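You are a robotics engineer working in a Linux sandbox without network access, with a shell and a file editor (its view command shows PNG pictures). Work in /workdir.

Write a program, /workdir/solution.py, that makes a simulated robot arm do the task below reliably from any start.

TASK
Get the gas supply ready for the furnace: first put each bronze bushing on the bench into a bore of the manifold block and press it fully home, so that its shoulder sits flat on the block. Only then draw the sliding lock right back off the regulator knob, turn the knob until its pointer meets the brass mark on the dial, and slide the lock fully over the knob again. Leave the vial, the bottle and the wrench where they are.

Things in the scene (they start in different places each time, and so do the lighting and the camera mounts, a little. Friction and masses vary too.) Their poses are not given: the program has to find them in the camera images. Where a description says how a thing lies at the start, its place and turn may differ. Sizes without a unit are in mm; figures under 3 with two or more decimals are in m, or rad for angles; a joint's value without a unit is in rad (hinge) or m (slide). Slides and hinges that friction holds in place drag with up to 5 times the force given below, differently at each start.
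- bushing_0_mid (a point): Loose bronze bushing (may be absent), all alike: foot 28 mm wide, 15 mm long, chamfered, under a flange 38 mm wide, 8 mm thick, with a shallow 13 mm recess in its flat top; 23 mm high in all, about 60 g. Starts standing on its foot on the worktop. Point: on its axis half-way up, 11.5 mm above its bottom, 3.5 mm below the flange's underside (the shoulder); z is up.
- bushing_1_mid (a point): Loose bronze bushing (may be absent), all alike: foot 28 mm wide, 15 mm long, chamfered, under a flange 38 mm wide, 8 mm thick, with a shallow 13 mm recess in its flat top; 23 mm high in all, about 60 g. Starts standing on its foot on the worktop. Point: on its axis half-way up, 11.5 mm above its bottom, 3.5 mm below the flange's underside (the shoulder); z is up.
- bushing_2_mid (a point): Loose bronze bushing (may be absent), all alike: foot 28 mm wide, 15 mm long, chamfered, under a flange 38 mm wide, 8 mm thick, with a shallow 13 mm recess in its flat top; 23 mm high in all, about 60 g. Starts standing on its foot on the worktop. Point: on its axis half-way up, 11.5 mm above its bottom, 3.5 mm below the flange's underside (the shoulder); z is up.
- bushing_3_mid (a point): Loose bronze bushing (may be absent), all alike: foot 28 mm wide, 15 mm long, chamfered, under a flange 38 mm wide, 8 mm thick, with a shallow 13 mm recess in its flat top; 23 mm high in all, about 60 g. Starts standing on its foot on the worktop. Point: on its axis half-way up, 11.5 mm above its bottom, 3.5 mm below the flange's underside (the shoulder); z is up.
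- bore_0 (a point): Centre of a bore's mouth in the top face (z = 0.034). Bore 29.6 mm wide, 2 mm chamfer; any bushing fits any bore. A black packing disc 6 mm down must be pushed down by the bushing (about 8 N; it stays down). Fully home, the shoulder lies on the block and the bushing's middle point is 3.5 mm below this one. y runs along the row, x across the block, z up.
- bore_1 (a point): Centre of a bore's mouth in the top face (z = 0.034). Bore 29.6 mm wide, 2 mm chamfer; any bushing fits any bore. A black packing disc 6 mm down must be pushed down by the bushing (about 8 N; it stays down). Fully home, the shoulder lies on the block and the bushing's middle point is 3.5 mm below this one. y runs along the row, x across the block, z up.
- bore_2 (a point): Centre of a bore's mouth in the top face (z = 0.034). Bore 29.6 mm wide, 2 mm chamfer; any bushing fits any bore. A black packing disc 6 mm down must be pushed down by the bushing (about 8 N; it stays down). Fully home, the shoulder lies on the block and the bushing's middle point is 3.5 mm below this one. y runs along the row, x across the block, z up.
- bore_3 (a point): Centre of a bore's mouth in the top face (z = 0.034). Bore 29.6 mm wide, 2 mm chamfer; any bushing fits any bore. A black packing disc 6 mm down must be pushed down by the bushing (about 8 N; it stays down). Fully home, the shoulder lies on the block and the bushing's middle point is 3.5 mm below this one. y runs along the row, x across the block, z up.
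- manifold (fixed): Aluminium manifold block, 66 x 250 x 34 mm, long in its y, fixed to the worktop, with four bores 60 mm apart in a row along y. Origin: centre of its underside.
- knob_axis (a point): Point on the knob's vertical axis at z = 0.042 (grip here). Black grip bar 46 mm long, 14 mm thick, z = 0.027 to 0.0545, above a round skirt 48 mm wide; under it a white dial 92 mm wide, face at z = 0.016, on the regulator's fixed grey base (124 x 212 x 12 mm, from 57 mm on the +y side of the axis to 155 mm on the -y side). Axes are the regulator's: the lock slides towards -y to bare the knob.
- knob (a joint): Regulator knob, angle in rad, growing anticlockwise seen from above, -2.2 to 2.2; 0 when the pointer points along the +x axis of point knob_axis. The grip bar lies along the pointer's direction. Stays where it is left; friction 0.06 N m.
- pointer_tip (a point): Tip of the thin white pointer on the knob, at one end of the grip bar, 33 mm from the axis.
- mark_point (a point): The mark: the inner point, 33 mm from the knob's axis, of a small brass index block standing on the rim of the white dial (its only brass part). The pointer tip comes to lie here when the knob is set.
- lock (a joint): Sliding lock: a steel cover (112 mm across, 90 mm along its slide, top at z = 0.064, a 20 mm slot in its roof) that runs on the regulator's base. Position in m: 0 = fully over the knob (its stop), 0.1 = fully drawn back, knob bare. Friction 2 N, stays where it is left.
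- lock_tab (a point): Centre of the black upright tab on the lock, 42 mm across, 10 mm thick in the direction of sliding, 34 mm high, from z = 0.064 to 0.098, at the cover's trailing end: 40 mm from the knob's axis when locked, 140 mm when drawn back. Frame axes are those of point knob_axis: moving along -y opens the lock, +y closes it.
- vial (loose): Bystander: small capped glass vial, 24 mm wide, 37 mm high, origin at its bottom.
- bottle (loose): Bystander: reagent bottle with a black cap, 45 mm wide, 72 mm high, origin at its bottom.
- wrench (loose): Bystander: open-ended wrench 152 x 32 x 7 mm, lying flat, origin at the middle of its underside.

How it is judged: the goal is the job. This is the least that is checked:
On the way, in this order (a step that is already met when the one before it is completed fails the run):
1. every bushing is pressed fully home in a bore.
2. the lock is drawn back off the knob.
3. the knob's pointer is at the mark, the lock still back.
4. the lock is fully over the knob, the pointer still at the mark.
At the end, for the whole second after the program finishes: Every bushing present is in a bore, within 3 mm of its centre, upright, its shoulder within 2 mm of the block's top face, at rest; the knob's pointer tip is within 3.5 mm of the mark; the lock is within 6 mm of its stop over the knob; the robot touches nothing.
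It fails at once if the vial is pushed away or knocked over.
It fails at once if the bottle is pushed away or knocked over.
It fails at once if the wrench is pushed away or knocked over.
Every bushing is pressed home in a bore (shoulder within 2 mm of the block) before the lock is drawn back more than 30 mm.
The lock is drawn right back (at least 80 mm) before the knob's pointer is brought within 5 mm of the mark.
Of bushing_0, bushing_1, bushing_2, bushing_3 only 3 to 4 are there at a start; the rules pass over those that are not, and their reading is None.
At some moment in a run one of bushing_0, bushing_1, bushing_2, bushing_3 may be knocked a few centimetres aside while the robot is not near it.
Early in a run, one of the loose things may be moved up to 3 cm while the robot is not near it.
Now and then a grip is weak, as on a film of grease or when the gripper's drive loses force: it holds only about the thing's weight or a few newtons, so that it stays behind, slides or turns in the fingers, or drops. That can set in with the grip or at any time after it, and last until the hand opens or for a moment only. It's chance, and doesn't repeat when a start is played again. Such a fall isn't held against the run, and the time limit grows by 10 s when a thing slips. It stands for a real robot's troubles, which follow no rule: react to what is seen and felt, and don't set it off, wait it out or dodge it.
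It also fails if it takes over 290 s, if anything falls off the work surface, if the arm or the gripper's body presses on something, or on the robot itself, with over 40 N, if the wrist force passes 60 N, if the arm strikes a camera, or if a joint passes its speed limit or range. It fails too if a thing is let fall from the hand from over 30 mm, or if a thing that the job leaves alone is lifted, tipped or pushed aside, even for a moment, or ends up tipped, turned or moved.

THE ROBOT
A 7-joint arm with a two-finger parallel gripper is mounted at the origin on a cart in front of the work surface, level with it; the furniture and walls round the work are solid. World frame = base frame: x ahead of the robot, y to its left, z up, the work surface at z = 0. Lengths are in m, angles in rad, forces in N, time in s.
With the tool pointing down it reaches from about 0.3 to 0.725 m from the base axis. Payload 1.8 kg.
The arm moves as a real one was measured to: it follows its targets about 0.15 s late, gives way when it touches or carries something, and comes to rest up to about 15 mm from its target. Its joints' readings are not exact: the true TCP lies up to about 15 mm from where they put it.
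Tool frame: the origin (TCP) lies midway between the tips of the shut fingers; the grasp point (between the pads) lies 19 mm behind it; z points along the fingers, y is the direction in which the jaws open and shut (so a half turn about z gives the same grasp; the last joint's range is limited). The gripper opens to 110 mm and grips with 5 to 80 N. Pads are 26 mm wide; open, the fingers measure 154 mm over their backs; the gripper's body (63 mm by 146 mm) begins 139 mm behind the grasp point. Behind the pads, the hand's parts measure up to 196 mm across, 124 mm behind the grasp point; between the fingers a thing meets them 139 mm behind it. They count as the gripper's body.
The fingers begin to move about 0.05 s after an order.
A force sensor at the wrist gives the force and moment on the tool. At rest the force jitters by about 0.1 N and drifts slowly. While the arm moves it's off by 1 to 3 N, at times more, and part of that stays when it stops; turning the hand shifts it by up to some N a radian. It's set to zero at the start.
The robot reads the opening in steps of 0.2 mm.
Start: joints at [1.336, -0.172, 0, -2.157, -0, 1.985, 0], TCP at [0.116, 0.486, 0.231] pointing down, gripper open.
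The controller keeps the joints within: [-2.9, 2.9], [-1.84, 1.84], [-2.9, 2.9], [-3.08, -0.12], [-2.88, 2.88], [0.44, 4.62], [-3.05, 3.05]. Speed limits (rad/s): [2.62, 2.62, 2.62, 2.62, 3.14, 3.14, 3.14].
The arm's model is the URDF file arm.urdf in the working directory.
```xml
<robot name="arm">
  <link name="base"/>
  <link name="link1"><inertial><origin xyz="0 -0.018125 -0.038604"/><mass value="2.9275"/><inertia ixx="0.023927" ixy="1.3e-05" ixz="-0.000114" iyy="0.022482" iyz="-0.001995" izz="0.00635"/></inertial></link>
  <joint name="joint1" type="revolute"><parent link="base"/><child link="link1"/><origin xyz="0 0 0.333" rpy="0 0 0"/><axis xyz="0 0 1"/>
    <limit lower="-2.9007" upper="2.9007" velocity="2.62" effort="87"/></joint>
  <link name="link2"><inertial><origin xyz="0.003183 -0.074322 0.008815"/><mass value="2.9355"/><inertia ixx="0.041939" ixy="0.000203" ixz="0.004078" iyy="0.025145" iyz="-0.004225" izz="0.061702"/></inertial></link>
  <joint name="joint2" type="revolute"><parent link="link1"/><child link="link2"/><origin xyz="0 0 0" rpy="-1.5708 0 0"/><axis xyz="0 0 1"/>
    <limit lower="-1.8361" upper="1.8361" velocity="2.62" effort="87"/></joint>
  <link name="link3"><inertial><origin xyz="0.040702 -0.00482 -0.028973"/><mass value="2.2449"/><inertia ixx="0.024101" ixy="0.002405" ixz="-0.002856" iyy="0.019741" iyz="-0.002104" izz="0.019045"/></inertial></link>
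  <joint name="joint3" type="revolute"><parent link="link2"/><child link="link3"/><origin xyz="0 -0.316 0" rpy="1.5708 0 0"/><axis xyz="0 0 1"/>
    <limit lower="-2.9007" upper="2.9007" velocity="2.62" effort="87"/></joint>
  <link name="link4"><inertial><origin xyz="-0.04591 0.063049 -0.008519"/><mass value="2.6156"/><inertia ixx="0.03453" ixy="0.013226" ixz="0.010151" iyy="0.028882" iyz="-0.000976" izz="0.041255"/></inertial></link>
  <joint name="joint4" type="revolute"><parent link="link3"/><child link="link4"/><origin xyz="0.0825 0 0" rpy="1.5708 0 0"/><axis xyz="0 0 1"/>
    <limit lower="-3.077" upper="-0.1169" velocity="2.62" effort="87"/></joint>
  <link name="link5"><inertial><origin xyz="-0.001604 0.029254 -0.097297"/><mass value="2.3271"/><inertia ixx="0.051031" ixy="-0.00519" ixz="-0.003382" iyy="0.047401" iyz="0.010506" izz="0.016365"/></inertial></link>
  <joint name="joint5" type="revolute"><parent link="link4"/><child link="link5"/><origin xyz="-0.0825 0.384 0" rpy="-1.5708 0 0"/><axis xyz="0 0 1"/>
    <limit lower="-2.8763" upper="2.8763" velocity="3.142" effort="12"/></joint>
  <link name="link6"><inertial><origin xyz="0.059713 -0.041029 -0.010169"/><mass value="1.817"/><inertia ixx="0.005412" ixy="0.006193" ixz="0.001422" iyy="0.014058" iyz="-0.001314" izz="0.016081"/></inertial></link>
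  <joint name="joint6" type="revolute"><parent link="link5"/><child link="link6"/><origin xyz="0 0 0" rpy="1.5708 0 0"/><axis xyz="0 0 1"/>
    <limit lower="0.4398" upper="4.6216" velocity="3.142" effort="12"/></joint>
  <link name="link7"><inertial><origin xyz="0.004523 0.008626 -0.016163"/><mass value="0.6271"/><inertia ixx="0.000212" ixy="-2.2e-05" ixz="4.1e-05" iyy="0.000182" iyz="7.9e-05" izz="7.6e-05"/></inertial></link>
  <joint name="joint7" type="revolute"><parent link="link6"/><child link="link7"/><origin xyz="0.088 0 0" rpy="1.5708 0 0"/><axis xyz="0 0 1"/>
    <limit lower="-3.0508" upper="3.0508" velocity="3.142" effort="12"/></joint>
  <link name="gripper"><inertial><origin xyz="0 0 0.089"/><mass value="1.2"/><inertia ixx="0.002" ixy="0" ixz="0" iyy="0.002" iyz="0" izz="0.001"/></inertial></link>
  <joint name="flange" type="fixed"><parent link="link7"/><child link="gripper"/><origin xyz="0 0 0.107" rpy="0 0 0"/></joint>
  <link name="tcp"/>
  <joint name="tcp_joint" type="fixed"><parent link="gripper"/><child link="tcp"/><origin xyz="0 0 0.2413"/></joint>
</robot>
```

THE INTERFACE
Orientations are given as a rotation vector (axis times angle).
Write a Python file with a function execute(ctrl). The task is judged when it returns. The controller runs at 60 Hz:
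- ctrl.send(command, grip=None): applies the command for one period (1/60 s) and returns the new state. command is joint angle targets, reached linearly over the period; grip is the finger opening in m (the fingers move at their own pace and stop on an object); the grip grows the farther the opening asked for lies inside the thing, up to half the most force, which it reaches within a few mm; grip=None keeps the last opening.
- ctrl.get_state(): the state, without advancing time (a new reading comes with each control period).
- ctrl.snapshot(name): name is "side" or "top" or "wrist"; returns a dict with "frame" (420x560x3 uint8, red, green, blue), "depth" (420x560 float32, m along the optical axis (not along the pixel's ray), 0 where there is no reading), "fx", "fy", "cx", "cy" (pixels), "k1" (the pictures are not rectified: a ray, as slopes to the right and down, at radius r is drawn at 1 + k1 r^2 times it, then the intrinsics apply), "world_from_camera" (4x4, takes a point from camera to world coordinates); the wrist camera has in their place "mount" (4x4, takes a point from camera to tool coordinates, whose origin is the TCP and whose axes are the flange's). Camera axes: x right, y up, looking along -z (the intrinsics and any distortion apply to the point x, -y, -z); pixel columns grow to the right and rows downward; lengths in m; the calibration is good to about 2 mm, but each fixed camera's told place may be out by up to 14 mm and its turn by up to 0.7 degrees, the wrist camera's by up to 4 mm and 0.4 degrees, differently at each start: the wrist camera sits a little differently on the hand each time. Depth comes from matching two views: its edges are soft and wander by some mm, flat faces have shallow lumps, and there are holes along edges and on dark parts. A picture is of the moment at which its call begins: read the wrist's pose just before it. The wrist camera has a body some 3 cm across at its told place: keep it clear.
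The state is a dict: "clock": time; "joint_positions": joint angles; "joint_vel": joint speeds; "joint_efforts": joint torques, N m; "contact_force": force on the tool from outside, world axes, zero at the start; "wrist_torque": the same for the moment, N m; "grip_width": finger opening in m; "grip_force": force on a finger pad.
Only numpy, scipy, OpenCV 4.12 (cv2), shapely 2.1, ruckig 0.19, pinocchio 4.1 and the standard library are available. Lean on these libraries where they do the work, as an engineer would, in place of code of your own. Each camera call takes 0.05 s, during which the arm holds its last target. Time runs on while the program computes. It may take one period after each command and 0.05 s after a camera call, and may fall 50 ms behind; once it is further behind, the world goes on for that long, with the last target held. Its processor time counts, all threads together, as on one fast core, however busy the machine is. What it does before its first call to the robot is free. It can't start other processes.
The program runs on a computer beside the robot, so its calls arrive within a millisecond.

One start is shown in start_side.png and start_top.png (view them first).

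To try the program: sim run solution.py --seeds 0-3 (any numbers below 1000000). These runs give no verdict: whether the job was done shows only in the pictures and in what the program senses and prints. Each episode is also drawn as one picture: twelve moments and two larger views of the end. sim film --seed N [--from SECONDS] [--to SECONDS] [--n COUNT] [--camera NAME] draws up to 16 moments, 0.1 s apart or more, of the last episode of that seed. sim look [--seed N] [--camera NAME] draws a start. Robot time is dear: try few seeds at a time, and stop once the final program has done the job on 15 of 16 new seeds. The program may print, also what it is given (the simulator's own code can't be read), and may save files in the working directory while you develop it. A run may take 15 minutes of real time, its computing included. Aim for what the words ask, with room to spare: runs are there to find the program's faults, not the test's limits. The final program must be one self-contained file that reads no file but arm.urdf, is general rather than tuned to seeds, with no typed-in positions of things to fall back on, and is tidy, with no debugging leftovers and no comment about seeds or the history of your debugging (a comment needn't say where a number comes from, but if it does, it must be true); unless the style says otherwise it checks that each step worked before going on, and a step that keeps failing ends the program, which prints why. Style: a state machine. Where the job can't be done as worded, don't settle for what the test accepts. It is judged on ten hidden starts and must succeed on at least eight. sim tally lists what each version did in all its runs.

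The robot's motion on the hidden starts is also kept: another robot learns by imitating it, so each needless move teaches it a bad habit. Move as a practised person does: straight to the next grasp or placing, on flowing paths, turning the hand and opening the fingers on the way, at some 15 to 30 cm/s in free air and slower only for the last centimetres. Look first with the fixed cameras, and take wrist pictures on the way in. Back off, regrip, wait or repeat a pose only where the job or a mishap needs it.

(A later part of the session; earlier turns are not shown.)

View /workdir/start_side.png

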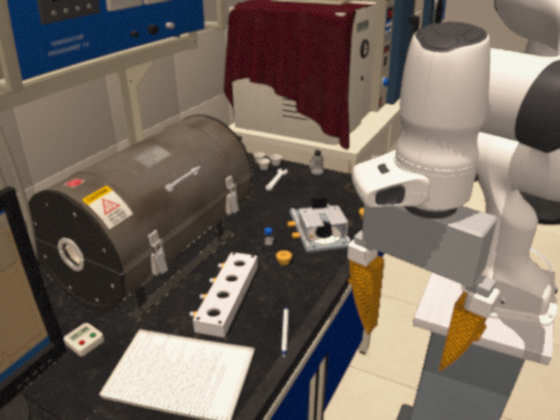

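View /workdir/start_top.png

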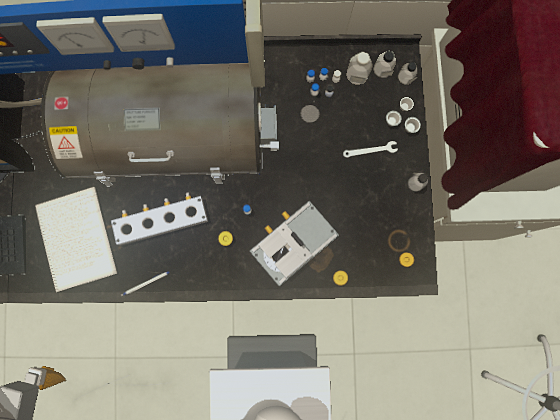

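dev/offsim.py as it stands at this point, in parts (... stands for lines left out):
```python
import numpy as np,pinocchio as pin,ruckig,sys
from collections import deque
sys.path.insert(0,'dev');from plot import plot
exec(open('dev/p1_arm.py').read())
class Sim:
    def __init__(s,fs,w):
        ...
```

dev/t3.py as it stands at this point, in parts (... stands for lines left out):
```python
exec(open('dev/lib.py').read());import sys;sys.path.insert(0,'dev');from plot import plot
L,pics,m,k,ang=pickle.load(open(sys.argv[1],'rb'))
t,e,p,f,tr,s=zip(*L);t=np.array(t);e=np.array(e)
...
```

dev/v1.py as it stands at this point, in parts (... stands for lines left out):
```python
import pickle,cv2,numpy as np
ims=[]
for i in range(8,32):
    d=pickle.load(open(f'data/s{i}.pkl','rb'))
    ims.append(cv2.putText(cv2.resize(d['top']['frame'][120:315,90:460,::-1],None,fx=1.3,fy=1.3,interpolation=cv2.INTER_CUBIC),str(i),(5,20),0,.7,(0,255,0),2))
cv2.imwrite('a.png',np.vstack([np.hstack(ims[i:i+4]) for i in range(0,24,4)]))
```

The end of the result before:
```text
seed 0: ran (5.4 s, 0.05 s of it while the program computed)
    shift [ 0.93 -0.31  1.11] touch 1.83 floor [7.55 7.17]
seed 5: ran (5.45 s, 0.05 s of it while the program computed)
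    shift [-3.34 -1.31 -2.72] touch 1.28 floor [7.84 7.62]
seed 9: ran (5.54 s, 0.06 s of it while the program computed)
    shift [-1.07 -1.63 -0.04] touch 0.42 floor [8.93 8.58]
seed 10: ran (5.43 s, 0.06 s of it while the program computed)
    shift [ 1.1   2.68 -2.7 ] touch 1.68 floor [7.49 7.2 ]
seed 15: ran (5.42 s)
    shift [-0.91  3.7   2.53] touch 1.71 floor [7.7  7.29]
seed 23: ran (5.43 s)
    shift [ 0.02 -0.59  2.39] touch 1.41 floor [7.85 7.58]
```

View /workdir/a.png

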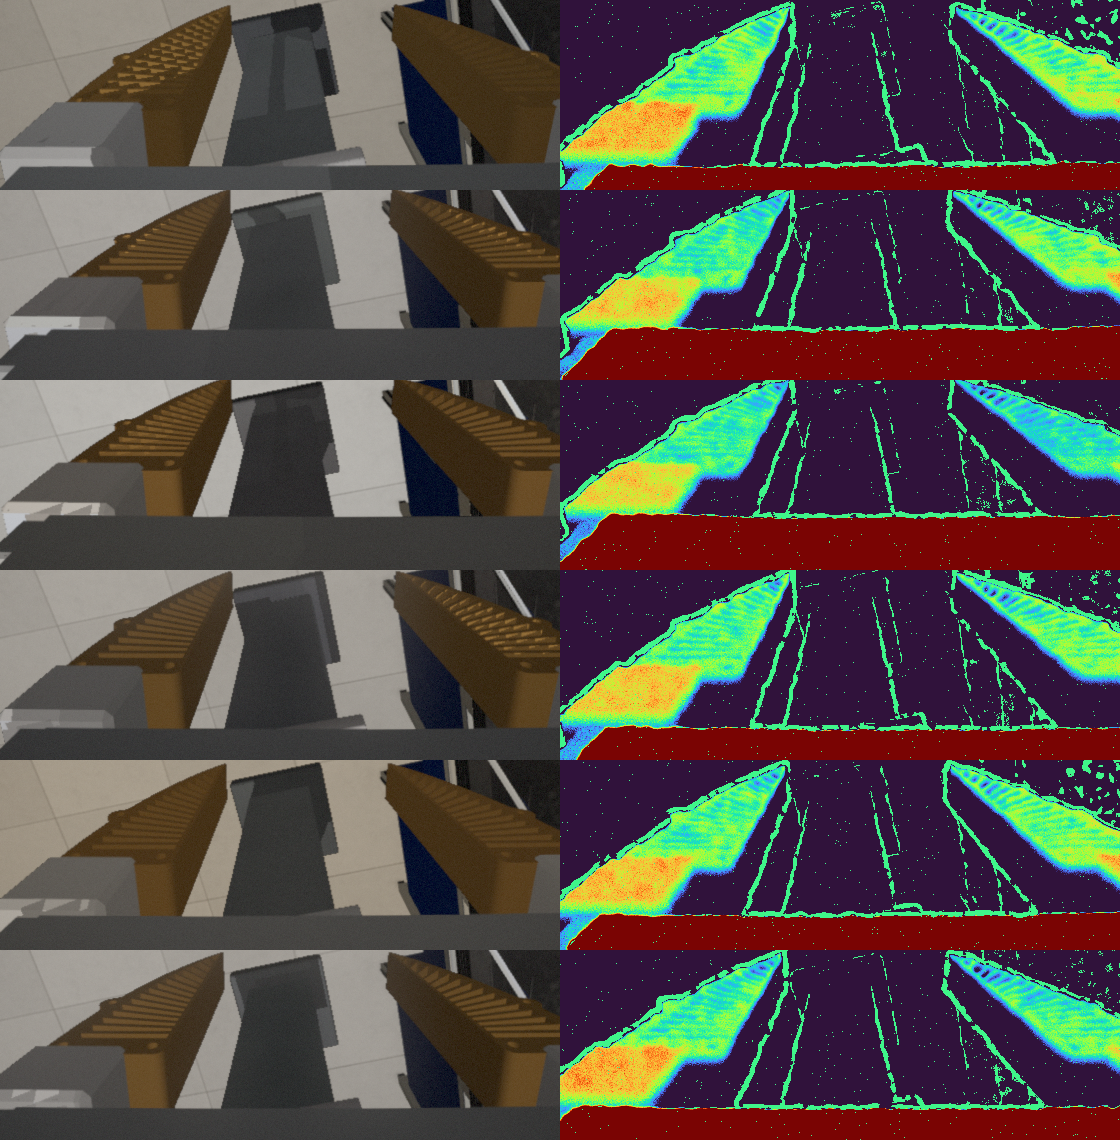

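```bash
cd /workdir; python3 - <<'E'
s=open('dev/p2_view.py').read()
a=s.index('def find_bores');b=s.index('def find_tab')
s=s[:a]+'''def find_dark_disc(view, guess, reach, radius, z):
    """Centre of a black disc on a pale ground near the guess, and how far to trust it; or None."""
    half = int((reach + radius) / 0.001) + 10
    offsets = (np.dstack(np.indices((2 * half + 1,) * 2)) - half) * 0.001
    distance = np.linalg.norm(offsets, axis=2)
    seen = view.sample(view.unhidden, guess + offsets, z)
    dark = (view.sample(view.paleness, guess + offsets, z) < 1.6 * view.bench) * seen
    kernel = distance[half - 32:half + 33, half - 32:half + 33] if half > 32 else distance
    inner, outer = kernel < radius - 0.003, np.abs(kernel - radius - 0.005) < 0.0025
    score = np.minimum(*(cv2.filter2D(image, -1, (part / part.sum()).astype(np.float32))
                         for image, part in ((dark, inner), (seen - dark, outer))))
    score[distance > reach] = 0
    if score.max() < 0.5:
        return None
    centre = guess + offsets[np.unravel_index(score.argmax(), score.shape)]
    spokes, each = disc(centre, np.arange(radius - 0.007, radius + 0.009, 0.0004), 48), np.arange(48)
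    profile = view.sample(view.paleness, spokes, z)
    black = np.median(profile[:5])
    bright = profile > black + 0.3 * (np.percentile(profile[-8:], 50) - black)
    first = bright.argmax(axis=0)
    hidden = np.cumsum(view.sample(view.unhidden, spokes, z) < 0.99, axis=0)[first, each] > 0
    centre, share = fit_circle(spokes[first, each][(first > 0) & ~hidden], radius - 0.0004, centre, 0.0012)
    slant = np.linalg.norm(centre - view.pose[:2, 3]) / (view.pose[2, 3] - z)
    return (centre, share ** 2 / (1 + (slant / 0.25) ** 2)) if share > 0.45 else None


def find_pointer(view, axis):
    """Direction of the white stripe on the knob's bar, or None."""
    along = np.arange(0.004, 0.0185, 0.0005)

    def line(angles, sideways):
        xy = heading(angles).T[:, None] * along[:, None] + (sideways * heading(angles + np.pi / 2)).T[:, None]
        return view.sample(view.paleness * view.unhidden, axis + xy, BAR_TOP)

    angles = np.arange(-np.pi, np.pi, 0.04)
    contrast = np.percentile(line(angles, 0) - np.maximum(line(angles, 0.0045), line(angles, -0.0045)), 35, axis=1)
    if contrast.max() < view.bench:
        return None
    angle = angles[contrast.argmax()]
    sideways = np.arange(-0.004, 0.0041, 0.00025)
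    for _ in range(2):
        patch = line(np.full(len(sideways), angle), sideways)
        patch = np.maximum(patch - (patch.max(axis=0) + 2 * patch.min(axis=0)) / 3, 0)
        mass = patch.sum(axis=0)
        whole = np.abs(mass / np.percentile(mass, 70) - 1) < 0.3
        if whole.sum() < 16:
            return None
        angle += np.polyfit(along[whole], sideways @ patch[:, whole] / mass[whole], 1)[0]
    return angle


def find_mark(view, axis):
    """Direction of the brass mark from the knob's axis, or None unless all of it is in sight."""
    for outline in blobs(view.bronze, 12):
        rim = view.on_plane(outline, MARK_MIDDLE) - axis
        radii = np.linalg.norm(rim, axis=1)
        if (POINTER_RADIUS - 0.006 < radii.min() and radii.max() < DIAL_RADIUS + 0.006 and np.ptp(radii) > 0.006
                and not view.near_hand[outline[:, 1], outline[:, 0]].any()):
            return np.arctan2(*rim.mean(axis=0)[::-1])
    return None


'''+s[b:]
s=s.replace('''

def find_fingertip''','''
    @cached_property
    def near_hand(self):
        return cv2.dilate(self.hand.astype(np.uint8), np.ones((3, 3), np.uint8)) > 0

    @cached_property
    def unhidden(self):
        """1 where neither the hand nor a bronze part is in the way, else 0."""
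        return (~self.hand & (cv2.dilate(self.bronze.astype(np.uint8), np.ones((5, 5), np.uint8)) == 0)).astype(np.float32)


def find_fingertip''',1)
s=s.replace("    edge = cv2.dilate(view.hand.astype(np.uint8), np.ones((3, 3), np.uint8)) > 0\n","").replace("~edge[outline","~view.near_hand[outline")
s=s.replace("mask = ((self.depth > 0) & (self.depth < 0.15))","mask = ((self.depth > 0) & (self.depth < 0.13))")
s=s.replace('''    caps = blobs((blue > 1.6 * red + 20) & ~(np.abs(view.height - 0.02) > 0.05), 6)
    return [view.on_plane(cap.mean(axis=0), VIAL_TOP) for cap in caps]''','''    caps = blobs((blue > 1.6 * red + 20) & (np.abs(view.height - 0.03) < 0.035), 6 if view.tool is None else 60)
    places = [view.on_plane(cap.mean(axis=0), VIAL_TOP) for cap in caps]
    return [xy for xy in places if np.linalg.norm(xy) < REACH]''')
open('dev/p2_view.py','w').write(s)
s=open('dev/p0_head.py').read()
s=s.replace("BAR_SIZE, BAR_TOP = (0.046, 0.014), 0.0545","SKIRT_RADIUS, SKIRT_MIDDLE, MARK_MIDDLE = 0.024, 0.022, 0.020\nBAR_THICKNESS, BAR_TOP = 0.014, 0.0545")
open('dev/p0_head.py','w').write(s)
s=open('dev/p1_arm.py').read()
s=s.replace("DRIVEN = [","REACH = 0.8                        # nothing farther from the base matters\nDRIVEN = [")
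s=s.replace('''class Arm:''','''class Brake:
    """Takes the place of all strokes and runs their speed down to rest."""

    def __init__(self, speed, start, duration=0.35):
        self.speed, self.start, self.duration = speed, start, duration
        self.delta, self.end = speed * duration / 2, start + duration

    def at(self, time):
        elapsed = min(time - self.start, self.duration)
        return self.speed * (elapsed - max(elapsed, 0) ** 2 / (2 * self.duration))


class Arm:''')
s=s.replace('''    def step(self''','''    def brake(self):
        time = self.soon
        speed = (self.reference(time + DT) - self.reference(time - DT)) / (2 * DT)
        self.origin, self.strokes = self.reference(time), [Brake(speed, time)]

    def step(self''')
s=s.replace('''    @property
    def width(self)''','''    @property
    def velocity(self):
        return self.jacobian(np.asarray(self.state["joint_positions"]), self.tcp_frame)[:3] @ self.state["joint_vel"]

    @property
    def width(self)''')
open('dev/p1_arm.py','w').write(s)
E
cat > dev/p3_plan.py <<'E'

# ---------------------------------------------------------------- free space

HEADROOM = 0.016                   # kept under the hand and its load while they move sideways
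ELBOW_ROOM = 0.02                  # wanted beside the hand at a grasp
NEAREST_PASS = 0.40                # sideways moves swing round the base outside this radius


def hand_points(opening):
    """Points on the outside of fingers, gripper, camera and wrist, in tool axes."""
    sections = np.array(FINGER_SECTIONS)
    points = []
    for back in (0, 0.01, 0.02, 0.03, 0.045, 0.06, 0.08, 0.11, 0.14):
        half, thick = (np.interp(back, sections[:, 0], sections[:, k]) for k in (1, 2))
        points += [(x, side * (opening / 2 + y), -back) for side in (-1, 1) for x in (-half, half) for y in (0, thick)]
    for back in (0.158, 0.19, 0.225):
        points += [(x, y, -back) for x in (-0.032, 0.032) for y in np.linspace(-0.073, 0.073, 7)]
        points += [(0, y, -back) for y in (-0.073, 0.073)]
    for centre, radius, back in (((0.074, -0.022), 0.02, 0.205), ((0.074, -0.022), 0.02, 0.235),
                                 ((0, 0), 0.05, 0.25), ((0, 0), 0.05, 0.3), ((0, 0), 0.06, 0.36), ((0, 0), 0.06, 0.44)):
        points += [(x, y, -back) for x, y in disc(centre, [radius], 10)[0]]
    return np.array(points)


class Space:
    """Height map of the bench in the top camera's coordinates, with clearance tests for the hand."""

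    LEVELS = np.r_[np.arange(0.005, 0.11, 0.01), np.arange(0.12, 0.33, 0.02), 0.4, 0.5]

    def __init__(self, top_view):
        self.grid = Grid(0.004)
        points = top_view.points[top_view.height > 0.045]
        points = points[(points[:, 0] > 0.3) & np.all((points[:, :2] > Grid.LOW) & (points[:, :2] < Grid.HIGH), axis=1)]
        self.fixed = np.zeros(self.grid.shape, np.float32)
        np.maximum.at(self.fixed, self.grid.index(points[:, :2]), points[:, 2])
        self.fixed = cv2.medianBlur(self.fixed, 3)
        self.furnish([])

    def paint(self, heights, outline, top):
        cells = (np.reshape(outline, (-1, 2)) - Grid.LOW)[:, ::-1] / self.grid.cell
        return cv2.fillConvexPoly(heights, np.rint(cells * 16).astype(np.int32), float(top), shift=4)

    def furnish(self, things):
        """Set the things that stand on the bench besides the fixed ones: (outline, height)."""
        heights = np.zeros_like(self.fixed)
        for outline, top in sorted(things, key=lambda thing: thing[1]):
            self.paint(heights, outline, top)
        self.heights = np.maximum(heights, self.fixed)
        self.widened = cv2.dilate(self.heights, cv2.getStructuringElement(cv2.MORPH_ELLIPSE, (7, 7)))
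        self.distances = None

    @staticmethod
    def place(poses, opening):
        rotations = hand_rotation(poses[:, 3], poses[:, 4]).transpose(2, 1, 0)
        return poses[:, None, :3] + hand_points(opening) @ rotations

    def clearance(self, poses, opening):
        """For each pose, the least sideways distance from the hand to anything as high as it."""
        if self.distances is None:
            self.distances = self.grid.cell * np.array(
                [cv2.distanceTransform((self.heights <= level).astype(np.uint8), cv2.DIST_L2, 5) for level in self.LEVELS])
        points = self.place(poses, opening)
        level = np.maximum(np.searchsorted(self.LEVELS, points[..., 2] - 0.001) - 1, 0)
        return self.distances[(level, *self.grid.index(points[..., :2]))].min(axis=1)

    def safe_height(self, poses, opening, hang):
        """For each pose, the TCP height that clears everything; a load hangs `hang` below the TCP."""
        points = self.place(poses * (1 - UP), opening)
        if hang:
            load = np.c_[disc((0, 0), [0.008, 0.017], 8).reshape(-1, 2), np.full(16, -hang)]
            points = np.concatenate([points, (poses * (1 - UP))[:, None, :3] + load], axis=1)
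        return (self.widened[self.grid.index(points[..., :2])] - points[..., 2]).max(axis=1) + HEADROOM


def plan_travel(start, goal, safe_height):
    """Strokes, timed from zero, for one flowing arc from start to goal. The arc is as flat as the
    obstacles allow, and ends above the goal where that is not clear of them."""
    corners = [start, goal]
    line = (goal - start)[:2]
    nearest = np.clip(-start[:2] @ line / max(line @ line, 1e-9), 0, 1)
    via = start + nearest * (goal - start)
    if 0.15 < nearest < 0.85 and np.linalg.norm(via[:2]) < NEAREST_PASS - 0.04:
        via[:2] *= NEAREST_PASS / np.linalg.norm(via[:2])
        corners.insert(1, via)
    legs = []
    for a, b in zip(corners, corners[1:]):
        legs.append(Stroke((b - a) * (1 - UP), FAST, legs[-1].end - FAST[0] / FAST[1] - FAST[1] / FAST[2] if legs else 0))
    duration = legs[-1].end
    times = np.linspace(0, duration, 45)
    poses = np.array([start + sum(leg.at(t) for leg in legs) for t in times])
    needed = safe_height(poses)
    end_height = max(goal[2], needed[-1])
    peak = max(needed.max(), start[2], end_height)
    span = np.abs(poses - poses[0]) @ [1, 1, 0, 0.05, 0.05], np.abs(poses - poses[-1]) @ [1, 1, 0, 0.05, 0.05]

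    def climb(base, times, needed):
        """The slowest climb from base to the peak that stays above `needed`, and its head start."""
        for lead in (0, 0.1, 0.2, 0.3, 0.45, 0.6, 0.9, 1.5):
            for speed in (0.03, 0.05, 0.08, 0.12, 0.2):
                stroke = Stroke(UP * (peak - base), (speed, *FAST[1:]), -lead)
                if ((stroke.end <= max(duration - 0.1, 0.3) or speed == 0.2)
                        and all(base + stroke.at(t)[2] > z - 0.002 for t, z in zip(times, needed) if z > base)):
                    return stroke
        return stroke

    rise = climb(start[2], times, np.where(span[0] > 0.003, needed, 0))
    fall = climb(end_height, duration - times, np.where(span[1] > 0.003, needed, 0))
    if peak - end_height > 0.05:
        fall = min((fall, Stroke(fall.delta, ((peak - end_height) / duration * 1.3, *FAST[1:]))),
                   key=lambda s: np.mean([s.at(t)[2] for t in times])
                   if all(end_height + s.at(duration - t)[2] > z - 0.002 for t, z in zip(times, needed)) or s is fall else 1)
    fall.delta, fall.start = -fall.delta, duration - fall.end
    strokes = [rise, *legs, fall]
    first = min(stroke.start for stroke in strokes)
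    for stroke in strokes:
        stroke.start -= first
    return strokes

E
cat > dev/p4_job.py <<'E'

# ---------------------------------------------------------------- the job

LEAN = 0.26                        # keeps hand and camera off the furnace, and the camera over the TCP
FLANGE_GRIP = 0.005                # TCP below a bushing's top, so that the tips stay above its shoulder
PICK_OPENING, RELEASE_OPENING, TAB_OPENING, KNOB_OPENING = 0.060, 0.050, 0.044, 0.036
TAB_GRIP_Z, KNOB_GRIP_Z = 0.078, 0.036
MOST_PRESS = 46.0                  # N
SEAT_TOLERANCE, POINTER_TOLERANCE, LOCK_TOLERANCE = 0.001, 0.045, 0.0035
MOST_FAILURES = 5                  # of one kind
TIME_LIMIT = 280.0


class GiveUp(Exception):
    pass


def nearest(things, xy, reach, place=lambda thing: thing):
    best = min(things, key=lambda thing: np.linalg.norm(place(thing) - xy), default=None)
    return best if best is not None and np.linalg.norm(place(best) - xy) < reach else None


def turned(xy, angle):
    return xy[0] * heading(angle) + xy[1] * heading(angle + np.pi / 2)


class Job:
    """Each state is a method that does one step, checks it and returns the next state.

    The layout is kept in the top camera's coordinates. Adding `shift` gives the arm's own, in
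    which the worktop lies at height `floor`; wrist pictures keep both up to date."""

    def __init__(self, ctrl):
        self.arm = Arm(ctrl)
        self.failures = Counter()
        self.shift, self.floor, self.registered = np.zeros(2), 0.0, False
        self.loose, self.vials, self.seated = [], [], set()
        self.lock_position = 0.0
        self.pointer = self.mark = None

    def run(self):
        state = self.survey
        try:
            while state:
                if self.arm.now > TIME_LIMIT:
                    raise GiveUp("out of time")
                state = state()
            print(f"Done after {self.arm.now:.1f} s.")
        except GiveUp as reason:
            self.arm.brake()
            self.arm.run(self.arm.arrival + 0.2)
            print(f"Gave up in state {state.__name__}: {reason}.")

    def retry(self, state, reason):
        self.failures[reason] += 1
        if self.failures[reason] >= MOST_FAILURES:
            raise GiveUp(f"{reason}, {MOST_FAILURES} times")
        print(f"{self.arm.now:.1f} s: {reason}.")
        return state

    # ------------------------------------------------------------ looking

    def look(self):
        shot, tool, width = self.arm.snapshot("wrist")
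        view = View(shot, tool @ self.mount, tool, width).level()
        if view:
            self.floor = view.floor
        return view

    def look_from_top(self):
        shot = self.arm.snapshot("top")[0]
        return View(shot, self.top_pose).level(fixed=True)

    def note_vials(self, places):
        for xy in places:
            old = nearest(self.vials, xy, 0.06)
            self.vials = [vial for vial in self.vials if vial is not old] + [xy]

    def note_bushings(self, view):
        """Follow loose bushings that have moved; those hidden by the arm keep their places."""
        seen = [b.xy for b in find_bushings(view) if b.top < BLOCK_TOP and nearest(self.block_bores, b.xy, 0.035) is None]
        if seen and self.loose:
            gaps = np.linalg.norm(np.array(self.loose)[:, None] - np.array(seen), axis=2)
            for old, new in zip(*linear_sum_assignment(np.minimum(gaps, 0.1))):
                if gaps[old, new] < 0.1:
                    self.loose[old] = seen[new]

    def note_bores(self, view, target=None):
        """Fit the row of bores, in the arm's coordinates, to the empty ones in sight."""
        reach = 0.008 if self.registered else 0.029
        found = {index: find_dark_disc(view, xy, reach, BORE_RADIUS, BLOCK_TOP - 0.005)
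                 for index, xy in enumerate(self.bores) if index not in self.seated}
        found = {index: result for index, result in found.items() if result}
        if len(found) < (1 if self.registered else 3):
            return False
        indices = np.array(list(found))
        places, weights = (np.array(column) for column in zip(*found.values()))
        if len(found) >= 3:
            direction = np.polyfit(BORE_OFFSETS[indices], places, 1)[0]
            self.bores = self.bores.mean(axis=0) + np.outer(BORE_OFFSETS, direction / np.linalg.norm(direction))
        if target is not None:
            weights = weights / (1 + np.abs(indices - target)) ** 2
        gain = weights.sum() / (weights.sum() + 0.03) if self.registered else 1.0
        self.bores = self.bores + gain * np.average(places - self.bores[indices], axis=0, weights=weights)
        if not self.registered or target is not None:
            self.shift = (self.bores - self.block_bores).mean(axis=0)
        self.registered = True
        return True

    def note_knob(self, view):
        """Read the knob's axis, its pointer and the mark; True if the pointer was seen."""
        found = view and find_dark_disc(view, self.axis + self.shift, 0.015, SKIRT_RADIUS, SKIRT_MIDDLE)
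        if not found:
            return False
        axis, weight = found
        self.shift = axis - self.axis
        mark = find_mark(view, axis)
        if mark is not None:
            self.marks.append((wrap(mark - self.turn), weight ** 2))
            self.mark = np.average([m for m, _ in self.marks], weights=[w for _, w in self.marks])
        pointer = find_pointer(view, axis)
        if pointer is not None:
            self.pointer = wrap(pointer - self.turn)
        return pointer is not None

    # ------------------------------------------------------------ moving

    @property
    def offset(self):
        """From the top camera's coordinates to the arm's, as a pose."""
        return np.r_[self.shift, self.floor, 0, 0]

    @property
    def tab(self):
        return self.axis - (TAB_LOCKED + self.lock_position) * self.slide

    def furnish(self, without=None):
        cover = self.axis - self.lock_position * self.slide
        things = [(rectangle(self.block[0], BLOCK_SIZE, self.block[1]), BLOCK_TOP),
                  (rectangle(self.block[0], np.add(BLOCK_SIZE, (0.045, -0.04)), self.block[1]), 0.025),
                  (rectangle(self.axis - BASE_TO_AXIS * self.slide, BASE_SIZE, self.turn), DIAL_TOP),
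                  (rectangle(cover, COVER_SIZE, self.turn), COVER_TOP)]
        if without != "tab":
            things.append((rectangle(self.tab, TAB_SIZE, self.turn), TAB_TOP))
        if without != "knob":
            things.append((disc(self.axis, [SKIRT_RADIUS]), BAR_TOP))
        things += [(disc(xy, [VIAL_RADIUS + 0.003]), VIAL_TOP + 0.008) for xy in self.vials]
        things += [(disc(xy, [FLANGE_RADIUS]), BUSHING_HEIGHT) for xy in self.loose]
        things += [(disc(self.block_bores[index], [FLANGE_RADIUS]), SEATED_TOP) for index in self.seated]
        self.space.furnish(things)

    def best_pose(self, xy, z, opening, yaw, lean=LEAN):
        """The reachable pose at a round thing that has elbow room and is turned least from `yaw`."""
        turns = np.arange(-1.7, 1.71, 0.1)
        poses = np.array([(*xy, z, yaw + turn, lean) for turn in turns])
        room = self.space.clearance(poses, opening)
        for index in np.argsort(np.abs(turns) + 150 * np.maximum(ELBOW_ROOM - room, 0)):
            if self.arm.reaches(poses[index]):
                return poses[index]
        raise GiveUp("the place is out of reach")

    def travel(self, goal, opening, hang=0.0):
        """Start an arc towards a pose in the arm's coordinates, to follow the present motion."""
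        def safe_height(poses):
            return self.space.safe_height(poses - self.offset, opening, hang) + self.floor

        start = max(self.arm.soon, self.arm.arrival - 0.15)
        for stroke in plan_travel(self.arm.goal, goal, safe_height):
            stroke.start += start
            self.arm.strokes.append(stroke)

    def home_in(self, locate, stop=None):
        """Take wrist pictures on the way in and steer to the pose that `locate` makes of each,
        keeping the height. True once the hand is about to be over a target that it has just seen."""
        arm, arrival, miss = self.arm, self.arm.arrival, None
        moments = [arrival - ahead for ahead in (1.6, 1.1, 0.65, 0.25) if arrival - ahead > arm.now + 0.2]
        for count in range(len(moments) + 3):
            if arm.run(moments[count] if count < len(moments) else arm.arrival, stop):
                return False
            floor, view = self.floor, self.look()
            pose = locate(view) if view else None
            miss = None
            if pose is not None:
                pose[2] = arm.goal[2] + self.floor - floor
                miss = arm.aim(pose).length
            if count >= len(moments) - 1 and miss is not None and miss < 0.005:
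                return True
        return False

    def descend(self, z, limits=GENTLE):
        """Start going straight down to a height above the worktop as the approach ends."""
        return self.arm.add(UP * (z + self.floor - self.arm.goal[2]), limits, self.arm.arrival - 0.2)

    def go_down(self, z, limits):
        """Lower the open hand round a thing; False, backing off, if it lands on something."""
        arm, start = self.arm, self.arm.goal
        force = arm.force[2]
        if arm.run(self.descend(z, limits).end - 0.05, lambda: arm.force[2] - force > 8):
            arm.halt()
            arm.aim(start)
            return False
        return True

    def grip(self, size):
        """Shut the fingers; True if they stopped on something of the given size."""
        arm = self.arm
        arm.opening, arm.trimming = 0.0, False
        arm.run(arm.now + 0.7, lambda: arm.state["grip_force"] > 25 or arm.width < size - 0.008)
        arm.run(max(arm.now + 0.05, arm.arrival))
        arm.halt()
        arm.trimming = True
        return abs(arm.width - size + 0.001) < 0.004

    def release(self, opening):
        arm = self.arm
        arm.halt()
        arm.push, arm.trimming = np.zeros(3), False
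        arm.run(arm.now + 0.1)
        arm.opening = opening
        arm.run(arm.now + 0.5, lambda: arm.width > opening - 0.005)
        arm.halt()
        arm.trimming = True

    def press_down(self, contact, home):
        """Go down until a bushing is home, which it should be with the TCP at height `home`.
        Something is due to resist from height `contact`; False if it does so well above that."""
        arm = self.arm
        force = arm.force[2]
        stroke = self.descend(home - 0.003, PRESSING)
        drag, pressed, still = 0.0, 0.0, 0
        while arm.now < stroke.end + 2.5:
            arm.step()
            height, resistance = arm.pose()[2] - self.floor, arm.force[2] - force
            if height < contact + 0.007:
                arm.trimming = False
            still = still + 1 if arm.velocity[2] > -0.003 else 0
            if height > contact + 0.003:
                if resistance > 10 and still > 6:
                    return False
                continue
            if home + 0.002 < height < contact - 0.002 and not still:
                drag = 0.7 * drag + 0.3 * resistance
            if still > 4 and (resistance > MOST_PRESS - 2 or height < home + 0.0015 and resistance > drag + 9):
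                return True
            if resistance < MOST_PRESS and arm.velocity[2] > -0.02 and (resistance > 3 or arm.now > stroke.end):
                pressed = min(pressed + 45 * DT, MOST_PRESS)
            arm.push = np.array([0, 0, -pressed])
        return True

    # ------------------------------------------------------------ states: bushings

    def survey(self):
        shot, _, width = self.arm.snapshot("wrist")
        self.mount = calibrate_mount(shot, width)
        shot = self.arm.snapshot("top")[0]
        view = View(shot, shot["world_from_camera"]).level()
        self.block = view and find_plate(view, BLOCK_SIZE, BLOCK_TOP, BORE_OFFSETS)
        regulator = view and find_regulator(view)
        if not self.block or not regulator:
            return self.retry(self.survey, "manifold or regulator not found")
        self.loose = [b.xy for b in find_bushings(view) if np.linalg.norm(b.xy) < REACH]
        if not 3 <= len(self.loose) <= len(BORE_OFFSETS):
            return self.retry(self.survey, "wrong number of bushings seen")
        self.count, self.top_pose, self.vials, self.marks = len(self.loose), view.pose, find_vials(view), []
        self.block_bores = self.block[0] + np.outer(BORE_OFFSETS, heading(self.block[1] + np.pi / 2))
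        self.bores = self.block_bores.copy()
        self.axis, self.turn = regulator
        self.slide = heading(self.turn + np.pi / 2)
        self.lock_position = find_lock(view, self.axis, self.turn)
        self.space = Space(view)
        self.space.paint(self.space.fixed, rectangle(self.axis - BASE_TO_AXIS * self.slide, np.add(BASE_SIZE, 0.025), self.turn), 0)
        return self.pick

    def pick(self):
        arm = self.arm
        here = arm.goal[:2] - self.shift
        target = self.loose.pop(int(np.argmin([np.linalg.norm(xy - here) for xy in self.loose])))

        def grasp():
            self.furnish()
            return self.best_pose(target, BUSHING_HEIGHT - FLANGE_GRIP, PICK_OPENING, 0.6 * np.arctan2(target[1], target[0]))

        def locate(view):
            nonlocal target, pose
            if not self.registered and self.note_bores(view):
                arm.add(np.r_[self.shift, 0, 0, 0], BRISK)
            others = self.loose + list(self.block_bores)
            seen = [b.xy for b in find_bushings(view) if abs(b.top - BUSHING_HEIGHT) < 0.003
                    and nearest(others, b.xy - self.shift, np.linalg.norm(b.xy - self.shift - target)) is None]
            xy = nearest(seen, target + self.shift, 0.09)
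            if xy is None:
                return None
            moved = [v - self.shift for v in find_vials(view) if nearest(self.vials, v - self.shift, 0.012) is None]
            knocked = self.registered and np.linalg.norm(xy - self.shift - target) > 0.015
            if knocked:
                target = xy - self.shift
            self.shift = xy - target
            if knocked or moved and self.registered:
                self.note_vials(moved)
                pose = grasp()
                lift = self.space.safe_height(pose[None], PICK_OPENING, 0)[0] + self.floor - arm.goal[2]
                arm.add(UP * max(lift, 0), FAST)
            return pose + self.offset

        pose = grasp()
        self.travel(pose + self.offset + UP * 0.035, PICK_OPENING)
        arm.run(arm.now + 0.45)
        arm.opening = PICK_OPENING
        if not self.home_in(locate):
            return self.retry(self.search, "bushing not where it was")
        if not self.go_down(pose[2], LOWERING):
            self.loose.append(target)
            return self.retry(self.pick, "fingers landed on something")
        if not self.grip(2 * FLANGE_RADIUS):
            self.release(PICK_OPENING)
            return self.retry(self.search, "missed the bushing")
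        return self.carry

    def dropped(self):
        return self.arm.width < 2 * FLANGE_RADIUS - 0.007

    def carry(self):
        arm = self.arm
        order = np.argsort(self.block_bores[:, 1])
        free = [index for index in order if index not in self.seated]
        self.bore = free[self.count - len(self.seated) - 1]
        self.hang, held = BUSHING_HEIGHT - FLANGE_GRIP, np.zeros(2)
        self.furnish()
        xy = self.block_bores[self.bore]
        pose = self.best_pose(xy, BLOCK_TOP + 0.003, RELEASE_OPENING, 0.0)

        def locate(view):
            nonlocal held
            self.note_bores(view, self.bore)
            tcp = view.tool[:3, 3]
            bushing = nearest([b for b in find_bushings(view) if abs(b.top - tcp[2]) < 0.012], tcp[:2], 0.015, lambda b: b.xy)
            if bushing is None or not self.registered:
                return None
            held = turned(bushing.xy - tcp[:2], -np.arctan2(view.tool[0, 1], -view.tool[1, 1]))
            self.hang = tcp[2] - bushing.top + BUSHING_HEIGHT
            return np.r_[self.bores[self.bore] - turned(held, pose[3]), pose[2:]]

        self.travel(np.r_[self.bores[self.bore], BLOCK_TOP + self.hang + self.floor, pose[3:]], 2 * FLANGE_RADIUS, self.hang)
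        if self.home_in(locate, self.dropped):
            return self.insert
        if self.dropped():
            arm.brake()
            return self.retry(self.search, "bushing slipped out of the fingers")
        return self.retry(self.carry, "could not line the bushing up with its bore")

    def insert(self):
        arm = self.arm
        home = BLOCK_TOP - FOOT_LENGTH + self.hang
        if not self.press_down(home + PACKING_STROKE, home) and not self.dropped():
            arm.halt()
            arm.trimming = True
            arm.add(UP * 0.012, BRISK)
            return self.retry(self.carry, "bushing caught on the bore's rim")
        self.release(RELEASE_OPENING)
        return self.check_seat

    def check_seat(self):
        arm = self.arm
        view = self.look()
        bushing = view and nearest(find_bushings(view), self.bores[self.bore], 0.005, lambda b: b.xy)
        if not bushing or bushing.top > SEATED_TOP + PACKING_STROKE + 0.002:
            return self.retry(self.search, "bushing is not in its bore")
        self.proud = bushing.top - SEATED_TOP
        if self.proud > SEAT_TOLERANCE:
            return self.retry(self.press, "bushing is not fully home")
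        self.seated.add(self.bore)
        if len(self.seated) == self.count:
            return self.open_lock
        view = self.look_from_top()
        self.note_bushings(view)
        self.note_vials(find_vials(view))
        return self.pick

    def press(self):
        """Press a bushing that stands proud in its bore home with the shut fingertips."""
        arm = self.arm
        top = SEATED_TOP + self.proud
        above = np.r_[self.bores[self.bore], top + 0.012 + self.floor, arm.goal[3:]]
        arm.run(arm.aim(above).end - 0.12)
        arm.opening = PRESS_OPENING
        arm.run(arm.now + 0.25)
        self.press_down(top + 0.002, SEATED_TOP + 0.0013)
        self.release(PRESS_OPENING)
        arm.run(arm.add(UP * 0.015, BRISK).start + 0.15)
        arm.opening = RELEASE_OPENING
        arm.run(arm.now + 0.2)
        return self.check_seat

    def search(self):
        self.arm.opening = 0.11
        self.arm.run(self.arm.add(UP * 0.08, FAST).end + 0.5)
        self.look()
        self.look_from_top()
        raise GiveUp("lost")

    # ------------------------------------------------------------ states: regulator

    def move_lock(self, position):
        """Take the tab and slide the lock to its stop at `position`; True if the stop was felt."""
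        arm = self.arm
        pose = np.r_[self.tab, TAB_GRIP_Z, self.turn, LEAN]

        def locate(view):
            xy = find_tab(view, self.tab + self.shift)
            if xy is None:
                return None
            self.shift = xy - self.tab
            return pose + self.offset

        if not self.home_in(locate) or not self.go_down(TAB_GRIP_Z, LOWERING) or not self.grip(TAB_SIZE[1]):
            return False
        distance = position - self.lock_position
        way = np.r_[-np.sign(distance) * self.slide, 0]
        start, force, drags = arm.pose()[:3], arm.force, []
        arm.trimming = False
        main = arm.add(np.r_[way * max(abs(distance) - 0.012, 0), 0, 0], SLIDING)
        creep = arm.add(np.r_[way * 0.055, 0, 0], GENTLE, main.end - 0.25)

        def at_stop():
            resistance = (force - arm.force) @ way
            if arm.velocity @ way > 0.03:
                drags.append(resistance)
            return resistance > (np.median(drags) + 6 if len(drags) > 8 else 14) and arm.velocity @ way < 0.005

        felt = arm.run(creep.end, at_stop)
        self.lock_position += np.sign(distance) * (arm.pose()[:3] - start) @ way
        return felt

    def head_for_tab(self):
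        self.furnish()
        self.travel(np.r_[self.tab, TAB_GRIP_Z, self.turn, LEAN] + self.offset, TAB_OPENING)

    def open_lock(self):
        arm = self.arm
        self.head_for_tab()
        arm.run(arm.now + 0.45)
        arm.opening = TAB_OPENING
        felt = self.move_lock(LOCK_TRAVEL)
        self.release(KNOB_OPENING)
        view = self.look()
        if not felt or not self.note_knob(view):
            return self.retry(self.open_lock, "lock did not come right back")
        self.lock_position = (self.axis + self.shift - view.tool[:2, 3]) @ self.slide - TAB_LOCKED
        if self.lock_position < LOCK_TRAVEL - 0.008:
            return self.retry(self.open_lock, "lock did not come right back")
        return self.turn_knob

    def knob_grasp(self):
        """The hand's yaw less the pointer's angle, and its lean, that leave room for the whole turn."""
        self.furnish(without="knob")
        options = []
        for flip in (0, np.pi, -np.pi):
            for lean in (0, 0.13, -0.13, 0.26, -0.26):
                yaws = self.turn + flip + np.linspace(self.pointer, self.mark, 9)
                poses = np.array([(*self.axis, KNOB_GRIP_Z, yaw, lean) for yaw in yaws])
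                room = self.space.clearance(poses, KNOB_OPENING).min()
                turning = abs(yaws[0] - self.arm.goal[3]) + abs(yaws[-1] - self.turn)
                cost = turning + 2.5 * bool(flip) + 3 * abs(lean) + 400 * max(ELBOW_ROOM - room, 0)
                options.append((cost, self.turn + flip, lean, poses))
        for _, yaw, lean, poses in sorted(options, key=lambda option: option[0]):
            if self.arm.reaches(poses[0]) and self.arm.reaches(poses[-1]):
                return yaw, lean
        raise GiveUp("the knob is out of reach")

    def turn_knob(self):
        arm = self.arm
        if self.mark is None:
            self.furnish()
            self.travel(np.r_[self.axis - 0.04 * heading(self.turn), 0.12, self.turn, 0] + self.offset, KNOB_OPENING)
            arm.run(arm.arrival - 0.2)
            self.note_knob(self.look())
            return self.turn_knob if self.mark is not None else self.retry(self.turn_knob, "mark not seen")
        yaw, lean = self.knob_grasp()

        def grasp():
            return np.r_[self.axis, KNOB_GRIP_Z, yaw + self.pointer, lean] + self.offset

        self.furnish()
        self.travel(grasp(), KNOB_OPENING)
        if not self.home_in(lambda view: grasp() if self.note_knob(view) else None):
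            return self.retry(self.turn_knob, "knob not seen")
        if not self.go_down(KNOB_GRIP_Z, LOWERING) or not self.grip(BAR_THICKNESS):
            self.release(KNOB_OPENING)
            return self.retry(self.turn_knob, "missed the knob")
        twist = np.array([0., 0, 0, 1, 0])
        arm.run(arm.add(twist * (yaw + self.mark - arm.goal[3]), FAST).end)
        for _ in range(2):
            view = self.look()
            pointer = view and find_pointer(view, self.axis + self.shift)
            if pointer is None or abs(wrap(pointer - self.turn - self.mark)) < POINTER_TOLERANCE / 2:
                break
            arm.run(arm.add(-twist * wrap(pointer - self.turn - self.mark), FAST).end + 0.05)
        self.release(TAB_OPENING)
        return self.check_knob

    def check_knob(self):
        """Read the pointer as the hand rises and sets off for the tab."""
        arm = self.arm
        self.head_for_tab()
        readings = []
        while len(readings) < 2 and arm.now < arm.arrival - 0.3:
            arm.run(arm.now + 0.2)
            if self.note_knob(self.look()):
                readings.append(self.pointer)
        if readings and abs(np.mean(readings) - self.mark) < POINTER_TOLERANCE:
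            return self.close_lock
        arm.brake()
        return self.retry(self.turn_knob, "pointer is not at the mark")

    def close_lock(self):
        arm = self.arm
        felt = self.move_lock(0.0)
        axis = self.axis + self.shift
        self.release(TAB_OPENING)
        arm.run(arm.add(UP * 0.05, BRISK).start + 0.15)
        view = self.look()
        tab = view and find_tab(view, self.tab + self.shift)
        if tab is not None:
            self.lock_position = (axis - tab) @ self.slide - TAB_LOCKED
        if not felt or self.lock_position > LOCK_TOLERANCE:
            self.head_for_tab()
            return self.retry(self.close_lock, "lock is not fully over the knob")
        arm.run(arm.arrival + 0.1)
        return None


def execute(ctrl):
    Job(ctrl).run()
E
python3 - <<'E'
s=open('dev/p0_head.py').read()
s=s.replace("import deque","import Counter, deque").replace("from scipy.spatial","from scipy.optimize import linear_sum_assignment\nfrom scipy.spatial").replace("SEATED_TOP = BLOCK_TOP + FLANGE_THICKNESS","SEATED_TOP = BLOCK_TOP + FLANGE_THICKNESS\nPACKING_STROKE = 0.009")
open('dev/p0_head.py','w').write(s)
s=open('dev/p1_arm.py').read()
s=s.replace("GENTLE = (0.05, 0.35, 4.0)","SLIDING = (0.13, 0.5, 4.0)\nLOWERING = (0.10, 0.5, 4.0)\nPRESSING = (0.045, 0.35, 4.0)\nGENTLE = (0.04, 0.35, 4.0)")
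open('dev/p1_arm.py','w').write(s)
s=open('dev/p4_job.py').read()
s=s.replace("TAB_GRIP_Z, KNOB_GRIP_Z =","PRESS_OPENING = 0.016              # the tips stand on the flange either side of its recess\nTAB_GRIP_Z, KNOB_GRIP_Z =")
s=s.replace("View(shot, self.top_pose).level(fixed=True)",'View(shot, shot["world_from_camera"]).level()').replace("self.count, self.top_pose, self.vials, self.marks = len(self.loose), view.pose, find_vials(view), []","self.count, self.vials, self.marks = len(self.loose), find_vials(view), []")
open('dev/p4_job.py','w').write(s)
s=open('dev/p2_view.py').read()
s=s.replace('def find_vials','''def find_lock(view, axis, turn):
    """How far the lock stands from its stop, from where its black tab crosses the base's middle."""
    places = np.arange(-0.005, 0.035, 0.001)
    across = np.outer(np.linspace(0.012, 0.018, 4) * [[1], [-1]], heading(turn))
    middles = axis - np.outer(TAB_LOCKED + places, heading(turn + np.pi / 2))
    shade = view.sample(view.paleness, middles[:, None] + across, TAB_TOP - 0.008).mean(axis=1)
    return max(places[np.argmin(gaussian_filter1d(shade, 3))], 0.0)


def find_vials''')
open('dev/p2_view.py','w').write(s)
E
sed -i 's/^from scipy.optimize/from scipy.ndimage import gaussian_filter1d\nfrom scipy.optimize/' dev/p0_head.py
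sed -i "s/'p2_view')/'p2_view','p3_plan','p4_job')/" dev/lib.py
cat > dev/t4.py <<'E'
exec(open('dev/lib.py').read());import time
L,pics,m,k,ang=pickle.load(open('data/ex2_77761397.pkl','rb'))
for tag,s,T,w in pics[-3:]:
    t=time.time();v=View(s,T@m,T,w).level();r=find_dark_disc(v,k,.015,.024,.022);print(tag,r,k,find_pointer(v,r[0]),find_mark(v,r[0]),time.time()-t)
    for o in blobs(v.bronze,12):
        if np.linalg.norm(v.on_plane(o.mean(0),.02)-k)<.05:print('   ',np.nanmax(v.height[o[:,1],o[:,0]]),[np.linalg.norm(v.on_plane(o,z)-r[0],axis=1).mean().round(4) for z in(.016,.02,.024)],[np.arctan2(*(v.on_plane(o,z).mean(0)-r[0])[::-1]).round(3) for z in(.016,.02,.024)])
class C:
    def __init__(s,i):s.d=pickle.load(open(f'data/s{i}.pkl','rb'));s.s=dict(s.d['state'])
    def get_state(s):return s.s
    def send(s,q,g=None):s.s=dict(s.s,clock=s.s['clock']+1/60);return s.s
    def snapshot(s,n):return s.d[n]
for i in range(32):
    j=Job(C(i));j.survey();o=[];t=time.time()
    for k in range(j.count):
        x=j.loose.pop(0);j.furnish();y=.6*np.arctan2(x[1],x[0]);p=j.best_pose(x,.018,.06,y);o.append((p[3]-y,j.space.clearance(p[None],.06)[0]*1e3));j.loose.append(x)
    dt=(time.time()-t)/j.count;b=[]
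    for x in j.block_bores:p=j.best_pose(x,.037,.05,0);b.append((p[3],j.space.clearance(p[None],.05)[0]*1e3))
    lp=j.lock_position;j.furnish('tab');tb=j.space.clearance(np.r_[j.tab,.078,j.turn,LEAN][None],.044)[0];j.lock_position=.1;kk=[];j.arm.origin[3]=j.turn
    for j.pointer,j.mark in((-1.2,.4),(-1.8,1.5),(1.8,-1)):
        y,l=j.knob_grasp();kk.append((y-j.turn,l,j.space.clearance(np.array([(*j.axis,.036,y+a,l) for a in np.linspace(j.pointer,j.mark,9)]),.036).min()*1e3))
    f=lambda a:' '.join('/'.join('%.2g'%v for v in np.round(x,2)) for x in a)
    print(i,'lock %.3f'%lp,len(j.vials),'dt %.3f'%dt,'| pick',f(o),'| bore',f(b),'| tab %.0f | knob'%(tb*1e3),f(kk))
E
python3 dev/t4.py
```

```text
k0 (array([ 0.5815, -0.1819]), np.float64(0.3510851115564513)) [ 0.5834 -0.1807] -1.4295110882050817 0.13514822035785684 0.04621148109436035
    0.022995489 [np.float64(0.0402), np.float64(0.0395), np.float64(0.0388)] [np.float64(0.164), np.float64(0.135), np.float64(0.105)]
k1 (array([ 0.5823, -0.1814]), np.float64(0.33358108159591804)) [ 0.5834 -0.1807] -1.4407643680977005 0.1331167839837511 0.010204792022705078
    0.022144202 [np.float64(0.0386), np.float64(0.0391), np.float64(0.0396)] [np.float64(0.139), np.float64(0.133), np.float64(0.127)]
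k2 (array([ 0.583 , -0.1817]), np.float64(0.2063626290215821)) [ 0.5834 -0.1807] -1.4434787764343828 0.13704092141492585 0.010308980941772461
    0.022486709 [np.float64(0.0388), np.float64(0.0391), np.float64(0.0394)] [np.float64(0.159), np.float64(0.137), np.float64(0.116)]
0 lock 0.002 1 dt 0.012 | pick 0/52 0/26 0/25 0/38 | bore 0/0 0/0 0/0 0/0 | tab 150 | knob 0/0/17 0/0/18 0/0/17
1 lock 0.016 1 dt 0.011 | pick 0/29 0/28 -0.3/20 | bore 0/0 0/0 0/0 0/0 | tab 82 | knob 0/0/16 0/0/4 0/0/4
2 lock 0.014 1 dt 0.010 | pick 0/1.3e+02 0/43 0/60 0/38 | bore 0/0 0/0 0/0 0/0 | tab 117 | knob 0/0/17 0/0/17 0/0/20
3 lock 0.012 1 dt 0.010 | pick 0/22 0/80 0/76 0/39 | bore 0/0 0/0 0/0 0/0 | tab 54 | knob 0/0/0 0/0/0 0/0/0
4 lock 0.014 1 dt 0.012 | pick 0/46 0/43 0/44 -0.1/20 | bore 0/0 0/0 0/0 0/0 | tab 181 | knob 0/0/17 0/0/20 0/0/18
5 lock 0.018 1 dt 0.012 | pick 0/32 -0.6/20 -0.7/20 | bore 0/0 0/0 0/0 0/0 | tab 198 | knob 0/0/20 0/0/20 0/0/20
6 lock 0.018 1 dt 0.010 | pick 0/1e+02 0/48 0/24 0/20 | bore 0/0 0/0 0/0 0/0 | tab 66 | knob 0/0.26/11 0/0.13/4 0/0.13/4
7 lock 0.008 1 dt 0.010 | pick 0/1.6e+02 0/26 0.2/16 | bore 0/0 0/0 0/0 0/0 | tab 115 | knob 0/0/17 0/0/17 0/0/18
8 lock 0.003 1 dt 0.010 | pick 0/73 0/52 0/26 | bore 0/0 0/0 0/0 0/0 | tab 178 | knob 0/0/18 0/0/18 0/0/18
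9 lock 0.015 1 dt 0.010 | pick 0/1e+02 0/36 0/26 | bore 0/0 0/0 0/0 0/0 | tab 90 | knob 0/0/8 0/0/8 0/0.13/12
10 lock 0.015 1 dt 0.012 | pick 0/88 0/86 0/86 0/20 | bore 0/0 0/0 0/0 0/0 | tab 152 | knob 0/0/17 0/0/20 0/0/17
11 lock 0.008 1 dt 0.011 | pick 0/28 0/26 0/66 | bore 0/0 0/0 0/0 0/0 | tab 172 | knob 0/0/17 0/0/18 0/0/18
12 lock 0.004 1 dt 0.011 | pick 0/26 -0.1/20 0/39 0/26 | bore 0/0 0/0 0/0 0/0 | tab 101 | knob 0/0/18 0/0/17 0/0/20
13 lock 0.009 1 dt 0.011 | pick 0.3/20 0/26 0.4/22 0/76 | bore 0/0 0/0 0/0 0/0 | tab 143 | knob 0/0/17 0/0/17 0/0/20
14 lock 0.013 1 dt 0.011 | pick 0/64 0/62 0/55 0.2/20 | bore 0/0 0/0 0/0 0/0 | tab 123 | knob 0/0/20 0/0/20 0/0/20
15 lock 0.016 1 dt 0.011 | pick 0/39 0/82 0/70 | bore 0/0 0/0 0/0 0/0 | tab 120 | knob 0/0/17 0/0/18 0/0/17
16 lock 0.013 1 dt 0.011 | pick 0/70 0/34 0/29 | bore 0/0 0/0 0/0 0/0 | tab 57 | knob 0/0/0 0/0/0 0/0/0
17 lock 0.020 1 dt 0.011 | pick 0/44 0/48 0/48 | bore 0/0 0/0 0/0 0/0 | tab 69 | knob 0/0/0 0/0/0 0/0/0
18 lock 0.017 1 dt 0.011 | pick 0/37 0/25 0/30 0/20 | bore 0/0 0/0 0/0 0/0 | tab 149 | knob 0/0/17 0/0/18 0/0/20
19 lock 0.011 1 dt 0.011 | pick 0/74 -0.1/20 -0.2/22 0/40 | bore 0/0 0/0 0/0 0/0 | tab 140 | knob 0/0/20 0/0/20 0/0/20
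20 lock 0.000 1 dt 0.011 | pick 0/38 0/35 0/44 | bore 0/0 0/0 0/0 0/0 | tab 119 | knob 0/0/20 0/0/18 0/0/20
21 lock 0.002 1 dt 0.011 | pick 0/83 0/72 0/37 | bore 0/0 0/0 0/0 0/0 | tab 137 | knob 0/0/20 0/0/18 0/0/20
22 lock 0.006 1 dt 0.011 | pick 0/20 0/33 0/32 -0.5/20 | bore 0/0 0/0 0/0 0/0 | tab 185 | knob 0/0/17 0/0/18 0/0/20
23 lock 0.011 1 dt 0.011 | pick 0/24 0/68 0.3/22 | bore 0/0 0/0 0/0 0/0 | tab 141 | knob 0/0/20 0/0/20 0/0/20
24 lock 0.002 1 dt 0.012 | pick 0/1.2e+02 0/58 0/56 | bore 0/0 0/0 0/0 0/0 | tab 96 | knob 0/0/18 0/0/18 0/0/20
25 lock 0.016 1 dt 0.012 | pick 0/94 0/26 0/20 0/41 | bore 0/0 0/0 0/0 0/0 | tab 145 | knob 0/0/17 0/0/18 0/0/17
26 lock 0.012 1 dt 0.012 | pick 0/36 0/32 0.1/20 0/51 | bore 0/0 0/0 0/0 0/0 | tab 93 | knob 0/0/18 0/0/18 0/0/18
27 lock 0.016 1 dt 0.012 | pick 0/39 0/34 0/32 | bore 0/0 0/0 0/0 0/0 | tab 142 | knob 0/0/17 0/0/17 0/0/20
28 lock 0.000 1 dt 0.012 | pick 0/59 0/52 0/28 | bore 0/0 0/0 0/0 0/0 | tab 100 | knob 0/0/20 0/0/20 0/0/20
29 lock 0.015 1 dt 0.012 | pick 0/26 0/23 0/23 | bore 0/0 0/0 0/0 0/0 | tab 141 | knob 0/0/20 0/0/20 0/0/20
30 lock 0.005 1 dt 0.012 | pick 0/51 0/50 0/1.1e+02 0/44 | bore 0/0 0/0 0/0 0/0 | tab 55 | knob 0/0/4 0/0/0 0/0/0
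31 lock 0.001 1 dt 0.012 | pick 0/1.1e+02 0/82 0/98 | bore 0/0 0/0 0/0 0/0 | tab 149 | knob 0/0/17 0/0/18 0/0/17
```

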